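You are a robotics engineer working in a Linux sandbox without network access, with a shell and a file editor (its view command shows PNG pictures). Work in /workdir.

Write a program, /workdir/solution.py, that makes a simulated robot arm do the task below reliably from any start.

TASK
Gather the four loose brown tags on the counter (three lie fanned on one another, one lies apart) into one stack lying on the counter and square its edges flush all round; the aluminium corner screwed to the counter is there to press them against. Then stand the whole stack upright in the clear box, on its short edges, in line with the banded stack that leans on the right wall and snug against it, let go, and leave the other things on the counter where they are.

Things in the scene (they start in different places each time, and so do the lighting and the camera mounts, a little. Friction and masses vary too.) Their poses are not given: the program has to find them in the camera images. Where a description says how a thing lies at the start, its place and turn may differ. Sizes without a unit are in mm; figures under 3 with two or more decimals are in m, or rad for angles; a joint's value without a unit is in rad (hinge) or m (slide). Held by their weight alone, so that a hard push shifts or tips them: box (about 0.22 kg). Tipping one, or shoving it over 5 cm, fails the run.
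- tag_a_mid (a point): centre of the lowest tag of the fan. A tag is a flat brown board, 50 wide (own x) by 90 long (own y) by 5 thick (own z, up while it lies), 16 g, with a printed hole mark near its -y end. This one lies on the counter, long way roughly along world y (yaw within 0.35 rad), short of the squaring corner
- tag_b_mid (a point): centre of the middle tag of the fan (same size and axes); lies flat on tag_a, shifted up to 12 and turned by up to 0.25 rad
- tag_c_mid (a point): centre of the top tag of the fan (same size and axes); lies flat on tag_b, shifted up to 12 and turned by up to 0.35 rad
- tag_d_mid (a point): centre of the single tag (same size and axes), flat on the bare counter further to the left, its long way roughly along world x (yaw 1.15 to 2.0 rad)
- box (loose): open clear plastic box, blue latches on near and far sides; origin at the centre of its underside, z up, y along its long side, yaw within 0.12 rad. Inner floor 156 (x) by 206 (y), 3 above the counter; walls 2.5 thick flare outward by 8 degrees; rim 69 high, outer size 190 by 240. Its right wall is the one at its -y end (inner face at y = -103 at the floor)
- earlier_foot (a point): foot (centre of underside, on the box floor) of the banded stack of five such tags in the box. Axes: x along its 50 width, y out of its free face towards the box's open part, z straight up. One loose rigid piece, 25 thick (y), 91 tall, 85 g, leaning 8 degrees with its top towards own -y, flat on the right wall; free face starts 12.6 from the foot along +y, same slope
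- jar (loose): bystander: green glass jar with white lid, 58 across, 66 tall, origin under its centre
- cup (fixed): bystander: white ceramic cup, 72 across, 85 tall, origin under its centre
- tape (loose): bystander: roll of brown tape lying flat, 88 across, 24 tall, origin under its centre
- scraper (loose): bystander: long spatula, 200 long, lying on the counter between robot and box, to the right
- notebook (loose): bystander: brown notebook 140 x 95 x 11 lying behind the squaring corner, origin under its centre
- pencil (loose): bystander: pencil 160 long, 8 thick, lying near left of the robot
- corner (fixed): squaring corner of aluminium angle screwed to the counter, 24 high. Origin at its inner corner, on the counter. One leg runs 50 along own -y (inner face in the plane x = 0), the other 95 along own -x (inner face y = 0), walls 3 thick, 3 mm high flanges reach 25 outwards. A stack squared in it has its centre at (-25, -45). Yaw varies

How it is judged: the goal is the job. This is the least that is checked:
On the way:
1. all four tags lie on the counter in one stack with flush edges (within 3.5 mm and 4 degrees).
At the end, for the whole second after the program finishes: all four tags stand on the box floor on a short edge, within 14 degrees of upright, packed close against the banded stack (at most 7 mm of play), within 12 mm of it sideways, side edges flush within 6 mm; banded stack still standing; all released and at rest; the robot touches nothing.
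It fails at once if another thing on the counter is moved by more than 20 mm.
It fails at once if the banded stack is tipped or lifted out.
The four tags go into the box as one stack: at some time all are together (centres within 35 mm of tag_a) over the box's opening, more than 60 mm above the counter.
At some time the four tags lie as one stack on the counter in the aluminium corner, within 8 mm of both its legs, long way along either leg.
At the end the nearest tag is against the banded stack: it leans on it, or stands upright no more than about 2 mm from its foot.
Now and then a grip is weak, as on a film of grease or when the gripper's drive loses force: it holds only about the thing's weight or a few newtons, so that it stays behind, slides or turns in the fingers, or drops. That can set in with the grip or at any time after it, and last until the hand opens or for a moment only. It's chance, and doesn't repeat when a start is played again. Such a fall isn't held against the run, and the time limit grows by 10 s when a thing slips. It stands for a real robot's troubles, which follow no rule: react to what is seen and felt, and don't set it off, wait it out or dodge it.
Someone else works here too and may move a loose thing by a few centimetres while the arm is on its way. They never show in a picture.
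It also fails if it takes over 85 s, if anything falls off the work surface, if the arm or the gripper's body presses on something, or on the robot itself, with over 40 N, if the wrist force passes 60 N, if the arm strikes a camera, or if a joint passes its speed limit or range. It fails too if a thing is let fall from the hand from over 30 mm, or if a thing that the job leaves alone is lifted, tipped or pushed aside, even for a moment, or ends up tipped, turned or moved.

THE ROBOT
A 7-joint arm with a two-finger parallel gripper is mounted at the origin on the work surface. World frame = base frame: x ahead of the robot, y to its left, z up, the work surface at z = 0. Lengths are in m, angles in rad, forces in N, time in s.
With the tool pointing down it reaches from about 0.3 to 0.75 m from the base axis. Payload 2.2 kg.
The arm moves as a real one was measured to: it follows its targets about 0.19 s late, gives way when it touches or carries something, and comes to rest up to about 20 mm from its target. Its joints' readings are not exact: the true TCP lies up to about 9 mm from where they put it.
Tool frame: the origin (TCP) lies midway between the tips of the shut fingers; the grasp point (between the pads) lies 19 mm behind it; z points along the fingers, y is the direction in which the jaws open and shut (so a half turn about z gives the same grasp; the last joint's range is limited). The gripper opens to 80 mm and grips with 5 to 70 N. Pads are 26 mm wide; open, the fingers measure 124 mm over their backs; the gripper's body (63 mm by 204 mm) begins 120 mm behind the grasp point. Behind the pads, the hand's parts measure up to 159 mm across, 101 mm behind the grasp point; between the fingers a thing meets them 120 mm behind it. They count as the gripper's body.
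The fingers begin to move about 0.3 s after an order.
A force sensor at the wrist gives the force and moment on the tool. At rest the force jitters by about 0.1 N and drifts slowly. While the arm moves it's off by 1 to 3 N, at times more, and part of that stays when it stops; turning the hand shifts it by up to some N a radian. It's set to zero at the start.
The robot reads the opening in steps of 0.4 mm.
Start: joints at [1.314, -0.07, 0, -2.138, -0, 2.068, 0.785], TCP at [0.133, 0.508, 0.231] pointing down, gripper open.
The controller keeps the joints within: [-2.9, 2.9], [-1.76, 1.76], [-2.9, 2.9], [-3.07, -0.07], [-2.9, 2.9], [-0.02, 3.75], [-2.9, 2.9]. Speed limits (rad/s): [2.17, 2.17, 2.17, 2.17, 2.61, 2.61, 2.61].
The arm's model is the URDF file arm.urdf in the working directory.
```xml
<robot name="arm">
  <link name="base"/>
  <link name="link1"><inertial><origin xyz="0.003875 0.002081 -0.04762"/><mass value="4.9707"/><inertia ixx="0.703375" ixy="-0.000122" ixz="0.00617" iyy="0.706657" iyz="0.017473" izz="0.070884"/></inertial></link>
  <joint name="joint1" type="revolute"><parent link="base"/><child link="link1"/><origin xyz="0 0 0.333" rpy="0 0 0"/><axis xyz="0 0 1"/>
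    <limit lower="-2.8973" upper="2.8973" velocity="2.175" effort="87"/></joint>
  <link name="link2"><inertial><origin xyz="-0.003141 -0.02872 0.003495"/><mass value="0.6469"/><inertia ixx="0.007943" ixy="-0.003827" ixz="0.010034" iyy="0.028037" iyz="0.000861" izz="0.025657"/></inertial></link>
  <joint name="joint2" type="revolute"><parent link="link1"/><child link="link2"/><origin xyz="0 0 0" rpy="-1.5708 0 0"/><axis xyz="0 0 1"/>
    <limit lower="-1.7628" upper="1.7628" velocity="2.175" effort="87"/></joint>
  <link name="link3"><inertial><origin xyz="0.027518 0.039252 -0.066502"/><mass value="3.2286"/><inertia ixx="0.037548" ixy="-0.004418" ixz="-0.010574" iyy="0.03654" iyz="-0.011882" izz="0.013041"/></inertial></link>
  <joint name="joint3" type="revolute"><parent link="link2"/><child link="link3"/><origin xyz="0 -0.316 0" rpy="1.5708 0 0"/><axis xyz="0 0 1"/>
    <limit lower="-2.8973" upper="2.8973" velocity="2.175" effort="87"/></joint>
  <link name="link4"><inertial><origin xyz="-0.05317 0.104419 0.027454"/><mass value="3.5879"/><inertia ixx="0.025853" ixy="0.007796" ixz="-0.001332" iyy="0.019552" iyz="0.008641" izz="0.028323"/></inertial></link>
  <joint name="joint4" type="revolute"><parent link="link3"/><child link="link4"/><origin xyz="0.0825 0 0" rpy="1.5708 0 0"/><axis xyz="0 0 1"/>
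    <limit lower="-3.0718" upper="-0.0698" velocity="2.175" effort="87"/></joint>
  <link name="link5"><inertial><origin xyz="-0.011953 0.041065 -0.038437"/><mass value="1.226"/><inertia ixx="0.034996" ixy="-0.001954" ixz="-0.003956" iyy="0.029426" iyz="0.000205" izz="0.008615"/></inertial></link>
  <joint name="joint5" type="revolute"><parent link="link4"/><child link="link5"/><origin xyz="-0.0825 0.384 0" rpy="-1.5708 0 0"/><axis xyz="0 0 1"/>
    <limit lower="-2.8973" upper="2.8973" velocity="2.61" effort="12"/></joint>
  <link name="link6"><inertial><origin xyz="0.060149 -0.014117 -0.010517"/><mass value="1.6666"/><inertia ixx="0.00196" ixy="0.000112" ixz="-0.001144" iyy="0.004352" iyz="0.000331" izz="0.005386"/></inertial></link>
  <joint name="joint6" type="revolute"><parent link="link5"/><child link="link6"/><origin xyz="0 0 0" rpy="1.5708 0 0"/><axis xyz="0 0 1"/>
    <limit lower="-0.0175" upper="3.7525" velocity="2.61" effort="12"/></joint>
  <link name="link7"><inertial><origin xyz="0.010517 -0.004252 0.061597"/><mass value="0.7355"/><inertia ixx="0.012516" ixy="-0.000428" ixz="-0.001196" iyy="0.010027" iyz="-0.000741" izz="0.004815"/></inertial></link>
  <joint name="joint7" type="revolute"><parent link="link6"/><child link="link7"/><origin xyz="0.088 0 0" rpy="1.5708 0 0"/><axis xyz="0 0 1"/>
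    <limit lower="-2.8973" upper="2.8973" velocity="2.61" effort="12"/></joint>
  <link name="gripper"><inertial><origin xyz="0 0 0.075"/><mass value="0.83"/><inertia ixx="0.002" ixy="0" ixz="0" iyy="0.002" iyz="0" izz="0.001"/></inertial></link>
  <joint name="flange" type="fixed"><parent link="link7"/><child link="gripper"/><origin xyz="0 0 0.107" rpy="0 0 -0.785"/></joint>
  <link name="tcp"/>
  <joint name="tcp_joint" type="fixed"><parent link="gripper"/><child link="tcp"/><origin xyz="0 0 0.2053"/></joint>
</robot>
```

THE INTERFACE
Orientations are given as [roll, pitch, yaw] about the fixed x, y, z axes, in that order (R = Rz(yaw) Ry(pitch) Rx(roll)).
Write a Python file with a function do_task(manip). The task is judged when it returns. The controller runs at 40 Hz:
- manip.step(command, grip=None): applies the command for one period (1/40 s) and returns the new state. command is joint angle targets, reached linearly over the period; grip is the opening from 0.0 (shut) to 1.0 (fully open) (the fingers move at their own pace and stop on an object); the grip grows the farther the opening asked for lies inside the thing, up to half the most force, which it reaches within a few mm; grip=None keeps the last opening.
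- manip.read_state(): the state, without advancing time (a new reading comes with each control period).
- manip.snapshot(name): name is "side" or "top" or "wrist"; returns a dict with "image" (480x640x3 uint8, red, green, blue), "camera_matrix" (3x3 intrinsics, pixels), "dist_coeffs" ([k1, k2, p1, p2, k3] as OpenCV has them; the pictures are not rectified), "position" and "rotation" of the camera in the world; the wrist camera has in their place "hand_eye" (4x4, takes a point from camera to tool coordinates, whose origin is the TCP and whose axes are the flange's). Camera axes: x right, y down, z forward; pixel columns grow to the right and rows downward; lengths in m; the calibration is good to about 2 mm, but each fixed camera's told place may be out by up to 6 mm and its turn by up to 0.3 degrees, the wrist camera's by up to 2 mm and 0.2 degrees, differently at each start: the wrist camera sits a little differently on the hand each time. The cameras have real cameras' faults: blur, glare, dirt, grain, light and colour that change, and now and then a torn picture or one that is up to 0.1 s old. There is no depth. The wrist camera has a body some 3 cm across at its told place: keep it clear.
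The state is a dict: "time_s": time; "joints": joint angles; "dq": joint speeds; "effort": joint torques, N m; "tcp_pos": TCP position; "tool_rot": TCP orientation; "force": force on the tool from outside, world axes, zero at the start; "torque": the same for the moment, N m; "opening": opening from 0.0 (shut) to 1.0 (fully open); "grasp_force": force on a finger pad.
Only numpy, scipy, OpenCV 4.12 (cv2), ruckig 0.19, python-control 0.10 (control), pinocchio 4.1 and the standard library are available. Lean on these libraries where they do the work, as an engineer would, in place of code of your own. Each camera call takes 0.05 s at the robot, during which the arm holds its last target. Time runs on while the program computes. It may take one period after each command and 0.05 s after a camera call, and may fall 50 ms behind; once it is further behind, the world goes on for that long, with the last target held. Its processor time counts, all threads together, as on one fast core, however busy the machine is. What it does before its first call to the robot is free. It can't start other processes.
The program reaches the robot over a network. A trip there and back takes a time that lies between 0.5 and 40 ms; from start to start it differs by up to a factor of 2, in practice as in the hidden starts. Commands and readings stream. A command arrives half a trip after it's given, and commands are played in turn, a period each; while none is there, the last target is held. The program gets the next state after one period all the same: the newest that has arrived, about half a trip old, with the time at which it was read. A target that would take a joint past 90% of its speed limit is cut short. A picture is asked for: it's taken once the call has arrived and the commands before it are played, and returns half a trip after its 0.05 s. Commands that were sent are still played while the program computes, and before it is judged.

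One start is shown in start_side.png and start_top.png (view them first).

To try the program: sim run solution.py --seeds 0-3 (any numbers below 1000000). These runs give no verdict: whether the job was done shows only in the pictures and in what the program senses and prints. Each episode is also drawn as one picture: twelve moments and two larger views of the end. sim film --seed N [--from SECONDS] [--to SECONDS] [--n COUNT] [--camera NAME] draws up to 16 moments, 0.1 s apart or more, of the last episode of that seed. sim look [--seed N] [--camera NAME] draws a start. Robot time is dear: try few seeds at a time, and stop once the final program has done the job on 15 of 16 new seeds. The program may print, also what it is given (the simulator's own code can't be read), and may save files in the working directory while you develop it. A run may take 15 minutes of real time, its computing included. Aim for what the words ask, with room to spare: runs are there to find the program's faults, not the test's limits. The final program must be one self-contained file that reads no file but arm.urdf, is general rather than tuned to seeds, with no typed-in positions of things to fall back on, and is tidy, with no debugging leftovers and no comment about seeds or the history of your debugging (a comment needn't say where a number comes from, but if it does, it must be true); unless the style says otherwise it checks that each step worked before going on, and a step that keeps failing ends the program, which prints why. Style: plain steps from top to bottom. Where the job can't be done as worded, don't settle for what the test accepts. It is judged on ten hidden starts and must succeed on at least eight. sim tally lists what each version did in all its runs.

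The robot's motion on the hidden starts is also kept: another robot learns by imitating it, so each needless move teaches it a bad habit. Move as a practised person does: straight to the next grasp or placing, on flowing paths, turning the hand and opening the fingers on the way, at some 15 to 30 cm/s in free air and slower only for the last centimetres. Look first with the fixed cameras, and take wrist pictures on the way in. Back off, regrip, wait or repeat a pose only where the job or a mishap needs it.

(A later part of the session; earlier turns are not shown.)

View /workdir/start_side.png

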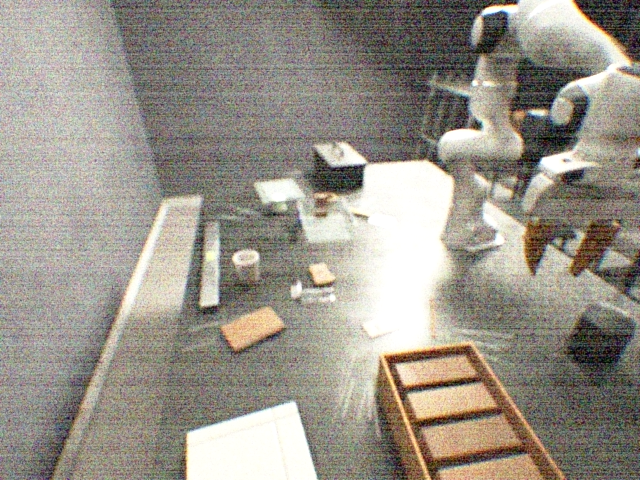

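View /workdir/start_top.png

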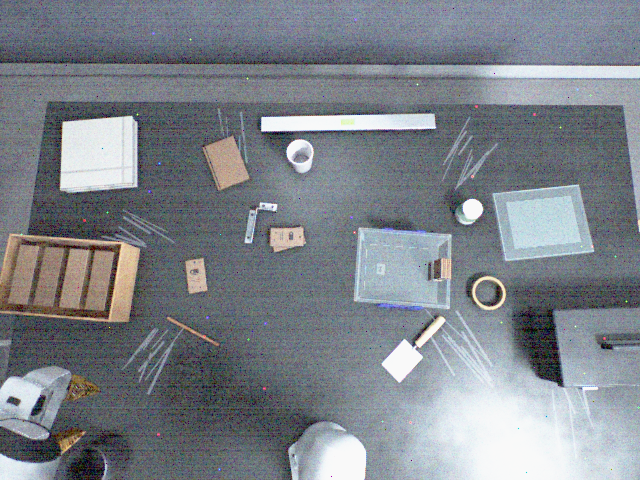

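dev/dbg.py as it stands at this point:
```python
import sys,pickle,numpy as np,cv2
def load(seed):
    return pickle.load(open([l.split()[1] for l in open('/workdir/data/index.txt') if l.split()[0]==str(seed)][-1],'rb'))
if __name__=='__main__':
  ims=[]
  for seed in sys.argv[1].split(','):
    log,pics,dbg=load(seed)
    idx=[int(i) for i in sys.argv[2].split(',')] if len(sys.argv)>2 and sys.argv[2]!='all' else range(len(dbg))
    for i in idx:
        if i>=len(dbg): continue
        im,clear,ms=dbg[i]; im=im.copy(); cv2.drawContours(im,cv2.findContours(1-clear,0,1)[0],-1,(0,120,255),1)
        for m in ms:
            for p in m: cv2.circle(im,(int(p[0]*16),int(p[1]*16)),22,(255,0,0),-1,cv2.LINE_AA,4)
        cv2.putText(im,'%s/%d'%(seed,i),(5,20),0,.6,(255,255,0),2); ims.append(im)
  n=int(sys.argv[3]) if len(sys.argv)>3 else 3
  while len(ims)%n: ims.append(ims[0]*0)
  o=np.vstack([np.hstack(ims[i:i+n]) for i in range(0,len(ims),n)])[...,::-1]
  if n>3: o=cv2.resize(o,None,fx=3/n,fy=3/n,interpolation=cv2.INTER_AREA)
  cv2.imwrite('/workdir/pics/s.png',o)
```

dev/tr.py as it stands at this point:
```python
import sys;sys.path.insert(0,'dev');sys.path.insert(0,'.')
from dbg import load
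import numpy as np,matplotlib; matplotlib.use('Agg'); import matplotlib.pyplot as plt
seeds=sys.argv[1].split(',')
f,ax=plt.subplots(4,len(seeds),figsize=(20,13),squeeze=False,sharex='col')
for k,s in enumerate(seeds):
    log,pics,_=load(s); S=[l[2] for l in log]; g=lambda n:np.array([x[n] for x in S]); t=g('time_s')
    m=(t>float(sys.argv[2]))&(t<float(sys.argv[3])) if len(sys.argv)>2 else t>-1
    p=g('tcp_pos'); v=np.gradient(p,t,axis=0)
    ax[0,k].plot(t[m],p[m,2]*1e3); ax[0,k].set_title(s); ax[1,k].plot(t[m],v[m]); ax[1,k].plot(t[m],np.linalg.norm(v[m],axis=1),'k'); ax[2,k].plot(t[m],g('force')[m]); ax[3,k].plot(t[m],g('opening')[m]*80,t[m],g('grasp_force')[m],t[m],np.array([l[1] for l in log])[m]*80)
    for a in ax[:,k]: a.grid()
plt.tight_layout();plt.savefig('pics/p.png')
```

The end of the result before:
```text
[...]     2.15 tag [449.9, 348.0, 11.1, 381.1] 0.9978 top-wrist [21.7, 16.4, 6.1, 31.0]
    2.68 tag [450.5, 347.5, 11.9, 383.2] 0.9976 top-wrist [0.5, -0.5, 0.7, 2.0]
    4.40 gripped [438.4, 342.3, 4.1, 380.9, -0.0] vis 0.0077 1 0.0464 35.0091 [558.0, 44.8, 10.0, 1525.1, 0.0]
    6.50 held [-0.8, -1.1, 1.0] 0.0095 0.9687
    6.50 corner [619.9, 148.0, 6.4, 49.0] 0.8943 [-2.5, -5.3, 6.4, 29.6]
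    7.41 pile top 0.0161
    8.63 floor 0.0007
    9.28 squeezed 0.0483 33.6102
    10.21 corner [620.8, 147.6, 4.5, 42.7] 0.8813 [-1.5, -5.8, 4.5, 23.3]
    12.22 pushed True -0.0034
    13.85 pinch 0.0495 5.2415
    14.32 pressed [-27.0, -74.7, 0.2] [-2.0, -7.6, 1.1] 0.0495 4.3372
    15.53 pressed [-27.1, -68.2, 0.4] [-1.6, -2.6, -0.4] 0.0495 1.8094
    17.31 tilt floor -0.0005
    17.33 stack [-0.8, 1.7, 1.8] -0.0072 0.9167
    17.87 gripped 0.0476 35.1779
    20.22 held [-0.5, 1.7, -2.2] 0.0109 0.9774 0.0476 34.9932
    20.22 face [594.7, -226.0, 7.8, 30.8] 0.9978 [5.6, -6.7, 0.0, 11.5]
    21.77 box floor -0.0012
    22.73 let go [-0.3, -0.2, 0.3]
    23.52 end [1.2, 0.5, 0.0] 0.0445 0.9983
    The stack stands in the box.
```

```bash
cd /workdir && grep -E "drawn" dev/out.txt; python3 dev/dbg.py 102 all 4; cp pics/s.png pics/a.png;  python3 dev/dbg.py 101 all 5; cp pics/s.png pics/b.png; python3 dev/tr.py 101,102 15 24
```

View /workdir/pics/a.png

View /workdir/pics/b.png

View /workdir/pics/p.png

```text
seed 100 drawn, picture: /workdir/pics/film_96_100.png
seed 101 drawn, picture: /workdir/pics/film_96_101.png
seed 102 drawn, picture: /workdir/pics/film_96_102.png
seed 103 drawn, picture: /workdir/pics/film_96_103.png
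seed 104 drawn, picture: /workdir/pics/film_96_104.png
seed 105 drawn, picture: /workdir/pics/film_96_105.png
```

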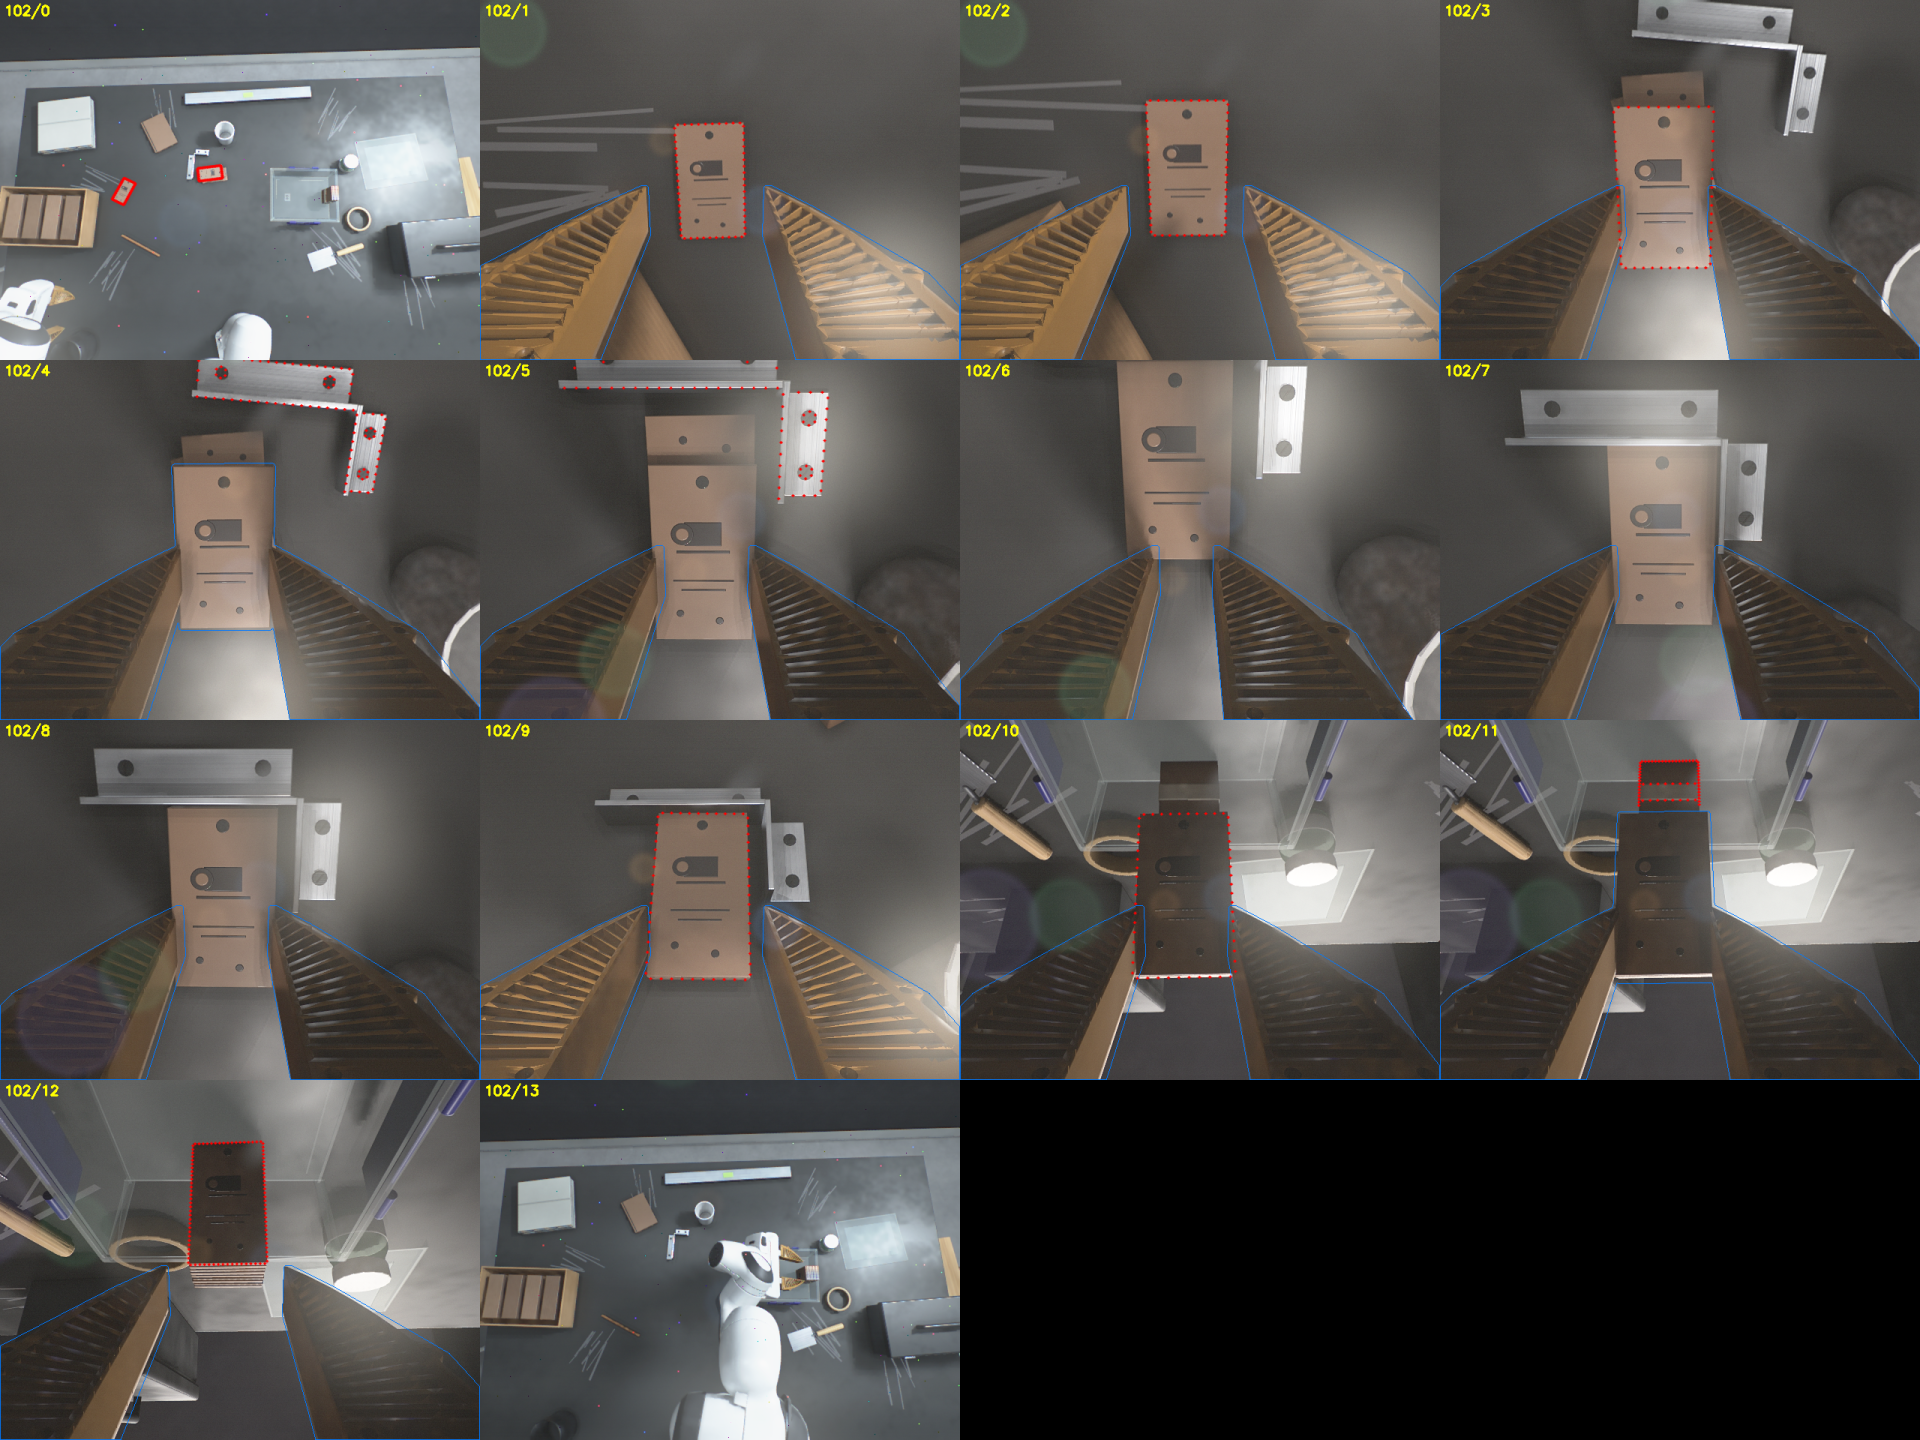

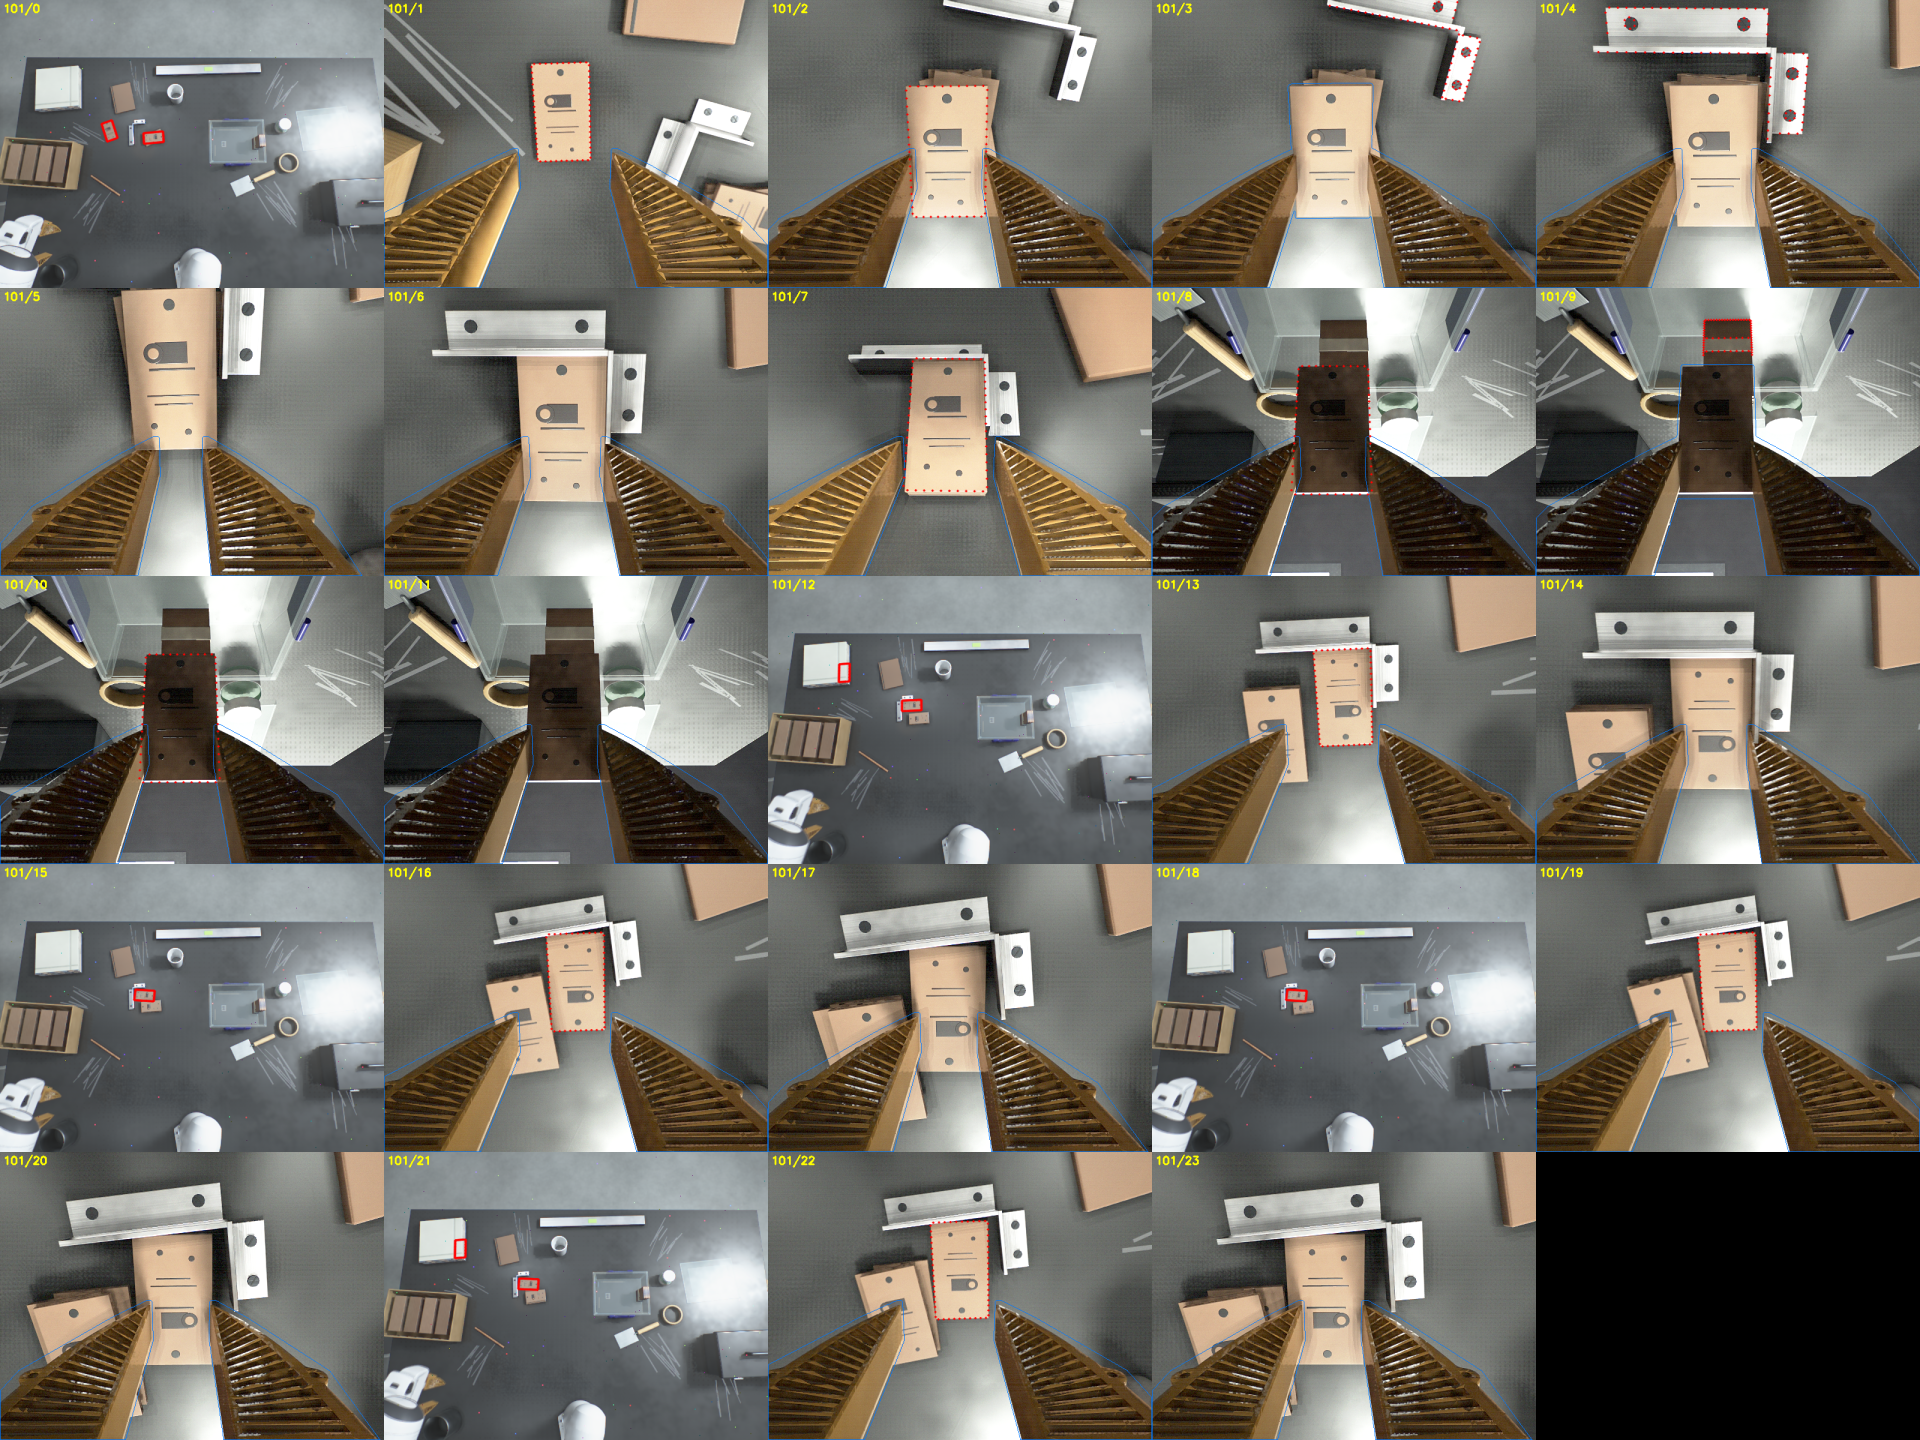

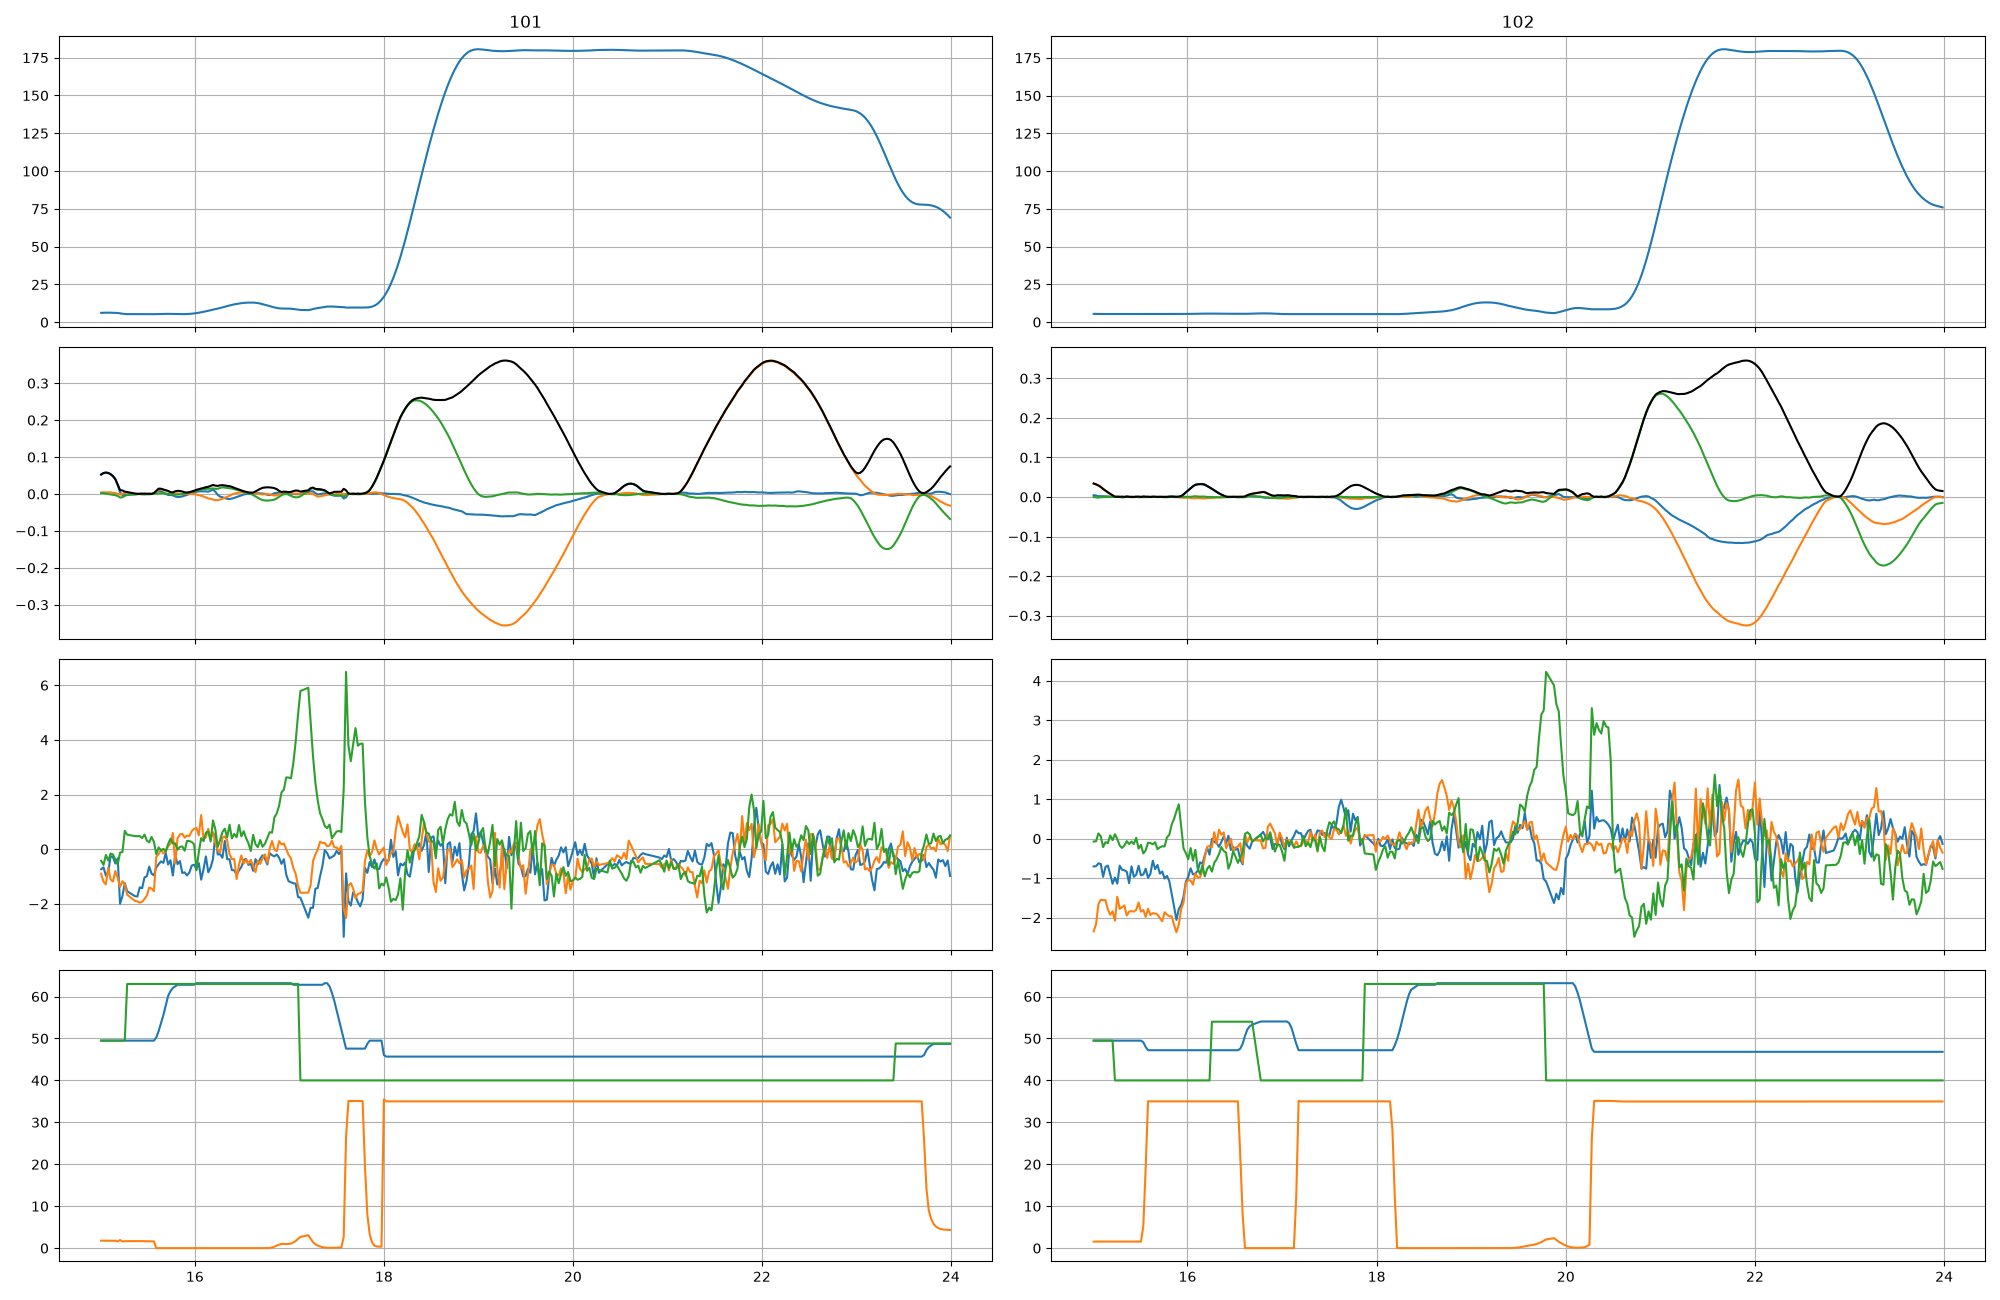

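```bash
cd /workdir && ls -la dev | head -60; grep -l -i drag dev/* 2>/dev/null; cat dev/dbg.py; cat data/index.txt | awk '{print $1}' | tr '\n' ' '; sim --help | head -30
```

```bash
cd /workdir && cat > dev/weak.py <<'EOF'
import pickle,numpy as np
n=0;g=0
for line in open('data/index.txt'):
    s,f=line.split()
    try: log=pickle.load(open(f,'rb'))[0]
    except Exception as e: continue
    if len(log)<300: continue
    n+=1
    cmd=np.array([l[1] for l in log])*80; op=np.array([l[2]['opening'] for l in log])*80; F=np.array([l[2]['grasp_force'] for l in log]); t=np.array([l[2]['time_s'] for l in log])
    firm=(np.abs(cmd-40)<0.1)|(cmd<5)
    i=0
    while i<len(t):
        if firm[i]:
            j=i
            while j<len(t) and firm[j]: j+=1
            k=[m for m in range(i,j) if t[m]>t[i]+0.8]
            g+=1
            if k and (F[k].min()<25 or np.ptp(op[k])>0.5): print(s,'grip %.1f-%.1f'%(t[i],t[j-1]),'F',F[k].min().round(1),F[k].max().round(1),'gap',op[k].min().round(1),op[k].max().round(1),'first',t[k][np.argmax((F[k]<25)|(np.abs(op[k]-op[k][0])>.5))].round(2))
            i=j
        else: i+=1
print(n,g)
EOF
python3 dev/weak.py
```

```text
total 272
drwxr-xr-x 2 agent agent  4096 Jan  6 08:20 .
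drwxr-xr-x 7 agent agent  4096 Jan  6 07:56 ..
-rw-r--r-- 1 agent agent  4102 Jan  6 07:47 arm.py
-rw-r--r-- 1 agent agent  1550 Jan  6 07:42 base.py
-rw-r--r-- 1 agent agent  1480 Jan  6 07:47 bp.py
-rw-r--r-- 1 agent agent  1028 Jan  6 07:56 dbg.py
-rw-r--r-- 1 agent agent  1250 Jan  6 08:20 e1.py
-rw-r--r-- 1 agent agent   271 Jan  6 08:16 ed.py
-rw-r--r-- 1 agent agent  1754 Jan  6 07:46 fake.py
-rwxr-xr-x 1 agent agent   241 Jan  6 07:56 go.sh
-rw-r--r-- 1 agent agent   711 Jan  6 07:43 ident.py
-rw-r--r-- 1 agent agent  1819 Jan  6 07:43 ident2.py
-rw-r--r-- 1 agent agent  1357 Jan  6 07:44 ident3.py
-rw-r--r-- 1 agent agent  1388 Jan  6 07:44 ident4.py
-rw-r--r-- 1 agent agent  1265 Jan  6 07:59 m1.py
-rw-r--r-- 1 agent agent   525 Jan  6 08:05 m2.py
-rw-r--r-- 1 agent agent 49601 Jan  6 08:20 main.py
-rw-r--r-- 1 agent agent 10533 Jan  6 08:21 out.txt
-rw-r--r-- 1 agent agent  1263 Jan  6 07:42 p1.py
-rw-r--r-- 1 agent agent  2142 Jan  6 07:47 p2.py
-rw-r--r-- 1 agent agent   761 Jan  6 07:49 p3.py
-rw-r--r-- 1 agent agent    76 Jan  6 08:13 p4.py
-rw-r--r-- 1 agent agent 22376 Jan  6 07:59 p5.py
-rw-r--r-- 1 agent agent   390 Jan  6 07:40 probe0.py
-rw-r--r-- 1 agent agent   836 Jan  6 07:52 rec.py
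-rw-r--r-- 1 agent agent  1058 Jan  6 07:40 rect.py
-rw-r--r-- 1 agent agent 50437 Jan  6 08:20 run.py
-rw-r--r-- 1 agent agent   472 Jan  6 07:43 sheet.py
-rw-r--r-- 1 agent agent   154 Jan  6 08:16 sum.sh
-rw-r--r-- 1 agent agent  1593 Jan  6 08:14 t_top.py
-rw-r--r-- 1 agent agent   875 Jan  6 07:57 tr.py
-rw-r--r-- 1 agent agent  1561 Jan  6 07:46 tune.py
-rw-r--r-- 1 agent agent 12176 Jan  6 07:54 vis.py
-rw-r--r-- 1 agent agent   586 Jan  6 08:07 zoom.py
import sys,pickle,numpy as np,cv2
def load(seed):
    return pickle.load(open([l.split()[1] for l in open('/workdir/data/index.txt') if l.split()[0]==str(seed)][-1],'rb'))
if __name__=='__main__':
  ims=[]
  for seed in sys.argv[1].split(','):
    log,pics,dbg=load(seed)
    idx=[int(i) for i in sys.argv[2].split(',')] if len(sys.argv)>2 and sys.argv[2]!='all' else range(len(dbg))
    for i in idx:
        if i>=len(dbg): continue
        im,clear,ms=dbg[i]; im=im.copy(); cv2.drawContours(im,cv2.findContours(1-clear,0,1)[0],-1,(0,120,255),1)
        for m in ms:
            for p in m: cv2.circle(im,(int(p[0]*16),int(p[1]*16)),22,(255,0,0),-1,cv2.LINE_AA,4)
        cv2.putText(im,'%s/%d'%(seed,i),(5,20),0,.6,(255,255,0),2); ims.append(im)
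  n=int(sys.argv[3]) if len(sys.argv)>3 else 3
  while len(ims)%n: ims.append(ims[0]*0)
  o=np.vstack([np.hstack(ims[i:i+n]) for i in range(0,len(ims),n)])[...,::-1]
  if n>3: o=cv2.resize(o,None,fx=3/n,fy=3/n,interpolation=cv2.INTER_AREA)
  cv2.imwrite('/workdir/pics/s.png',o)
0 1 0 1 2 3 0 1 2 3 0 4 5 6 6 17 26 10 17 26 10 18 100 101 102 103 104 105 usage: sim [-h] {run,look,film,tally} ...

positional arguments:
  {run,look,film,tally}

options:
  -h, --help            show this help message and exit
```

```text
3 grip 8.8-10.2 F 6.5 34.8 gap 47.2 49.1 first 9.62
6 grip 9.0-10.4 F 1.5 35.1 gap 46.8 49.5 first 10.08
6 grip 15.2-16.4 F 0.5 0.5 gap 49.9 49.9 first 16.05
101 grip 17.1-23.4 F 0.3 35.5 gap 45.7 49.5 first 17.92
102 grip 9.1-10.5 F 0.7 35.1 gap 46.8 49.5 first 9.93
26 107
```

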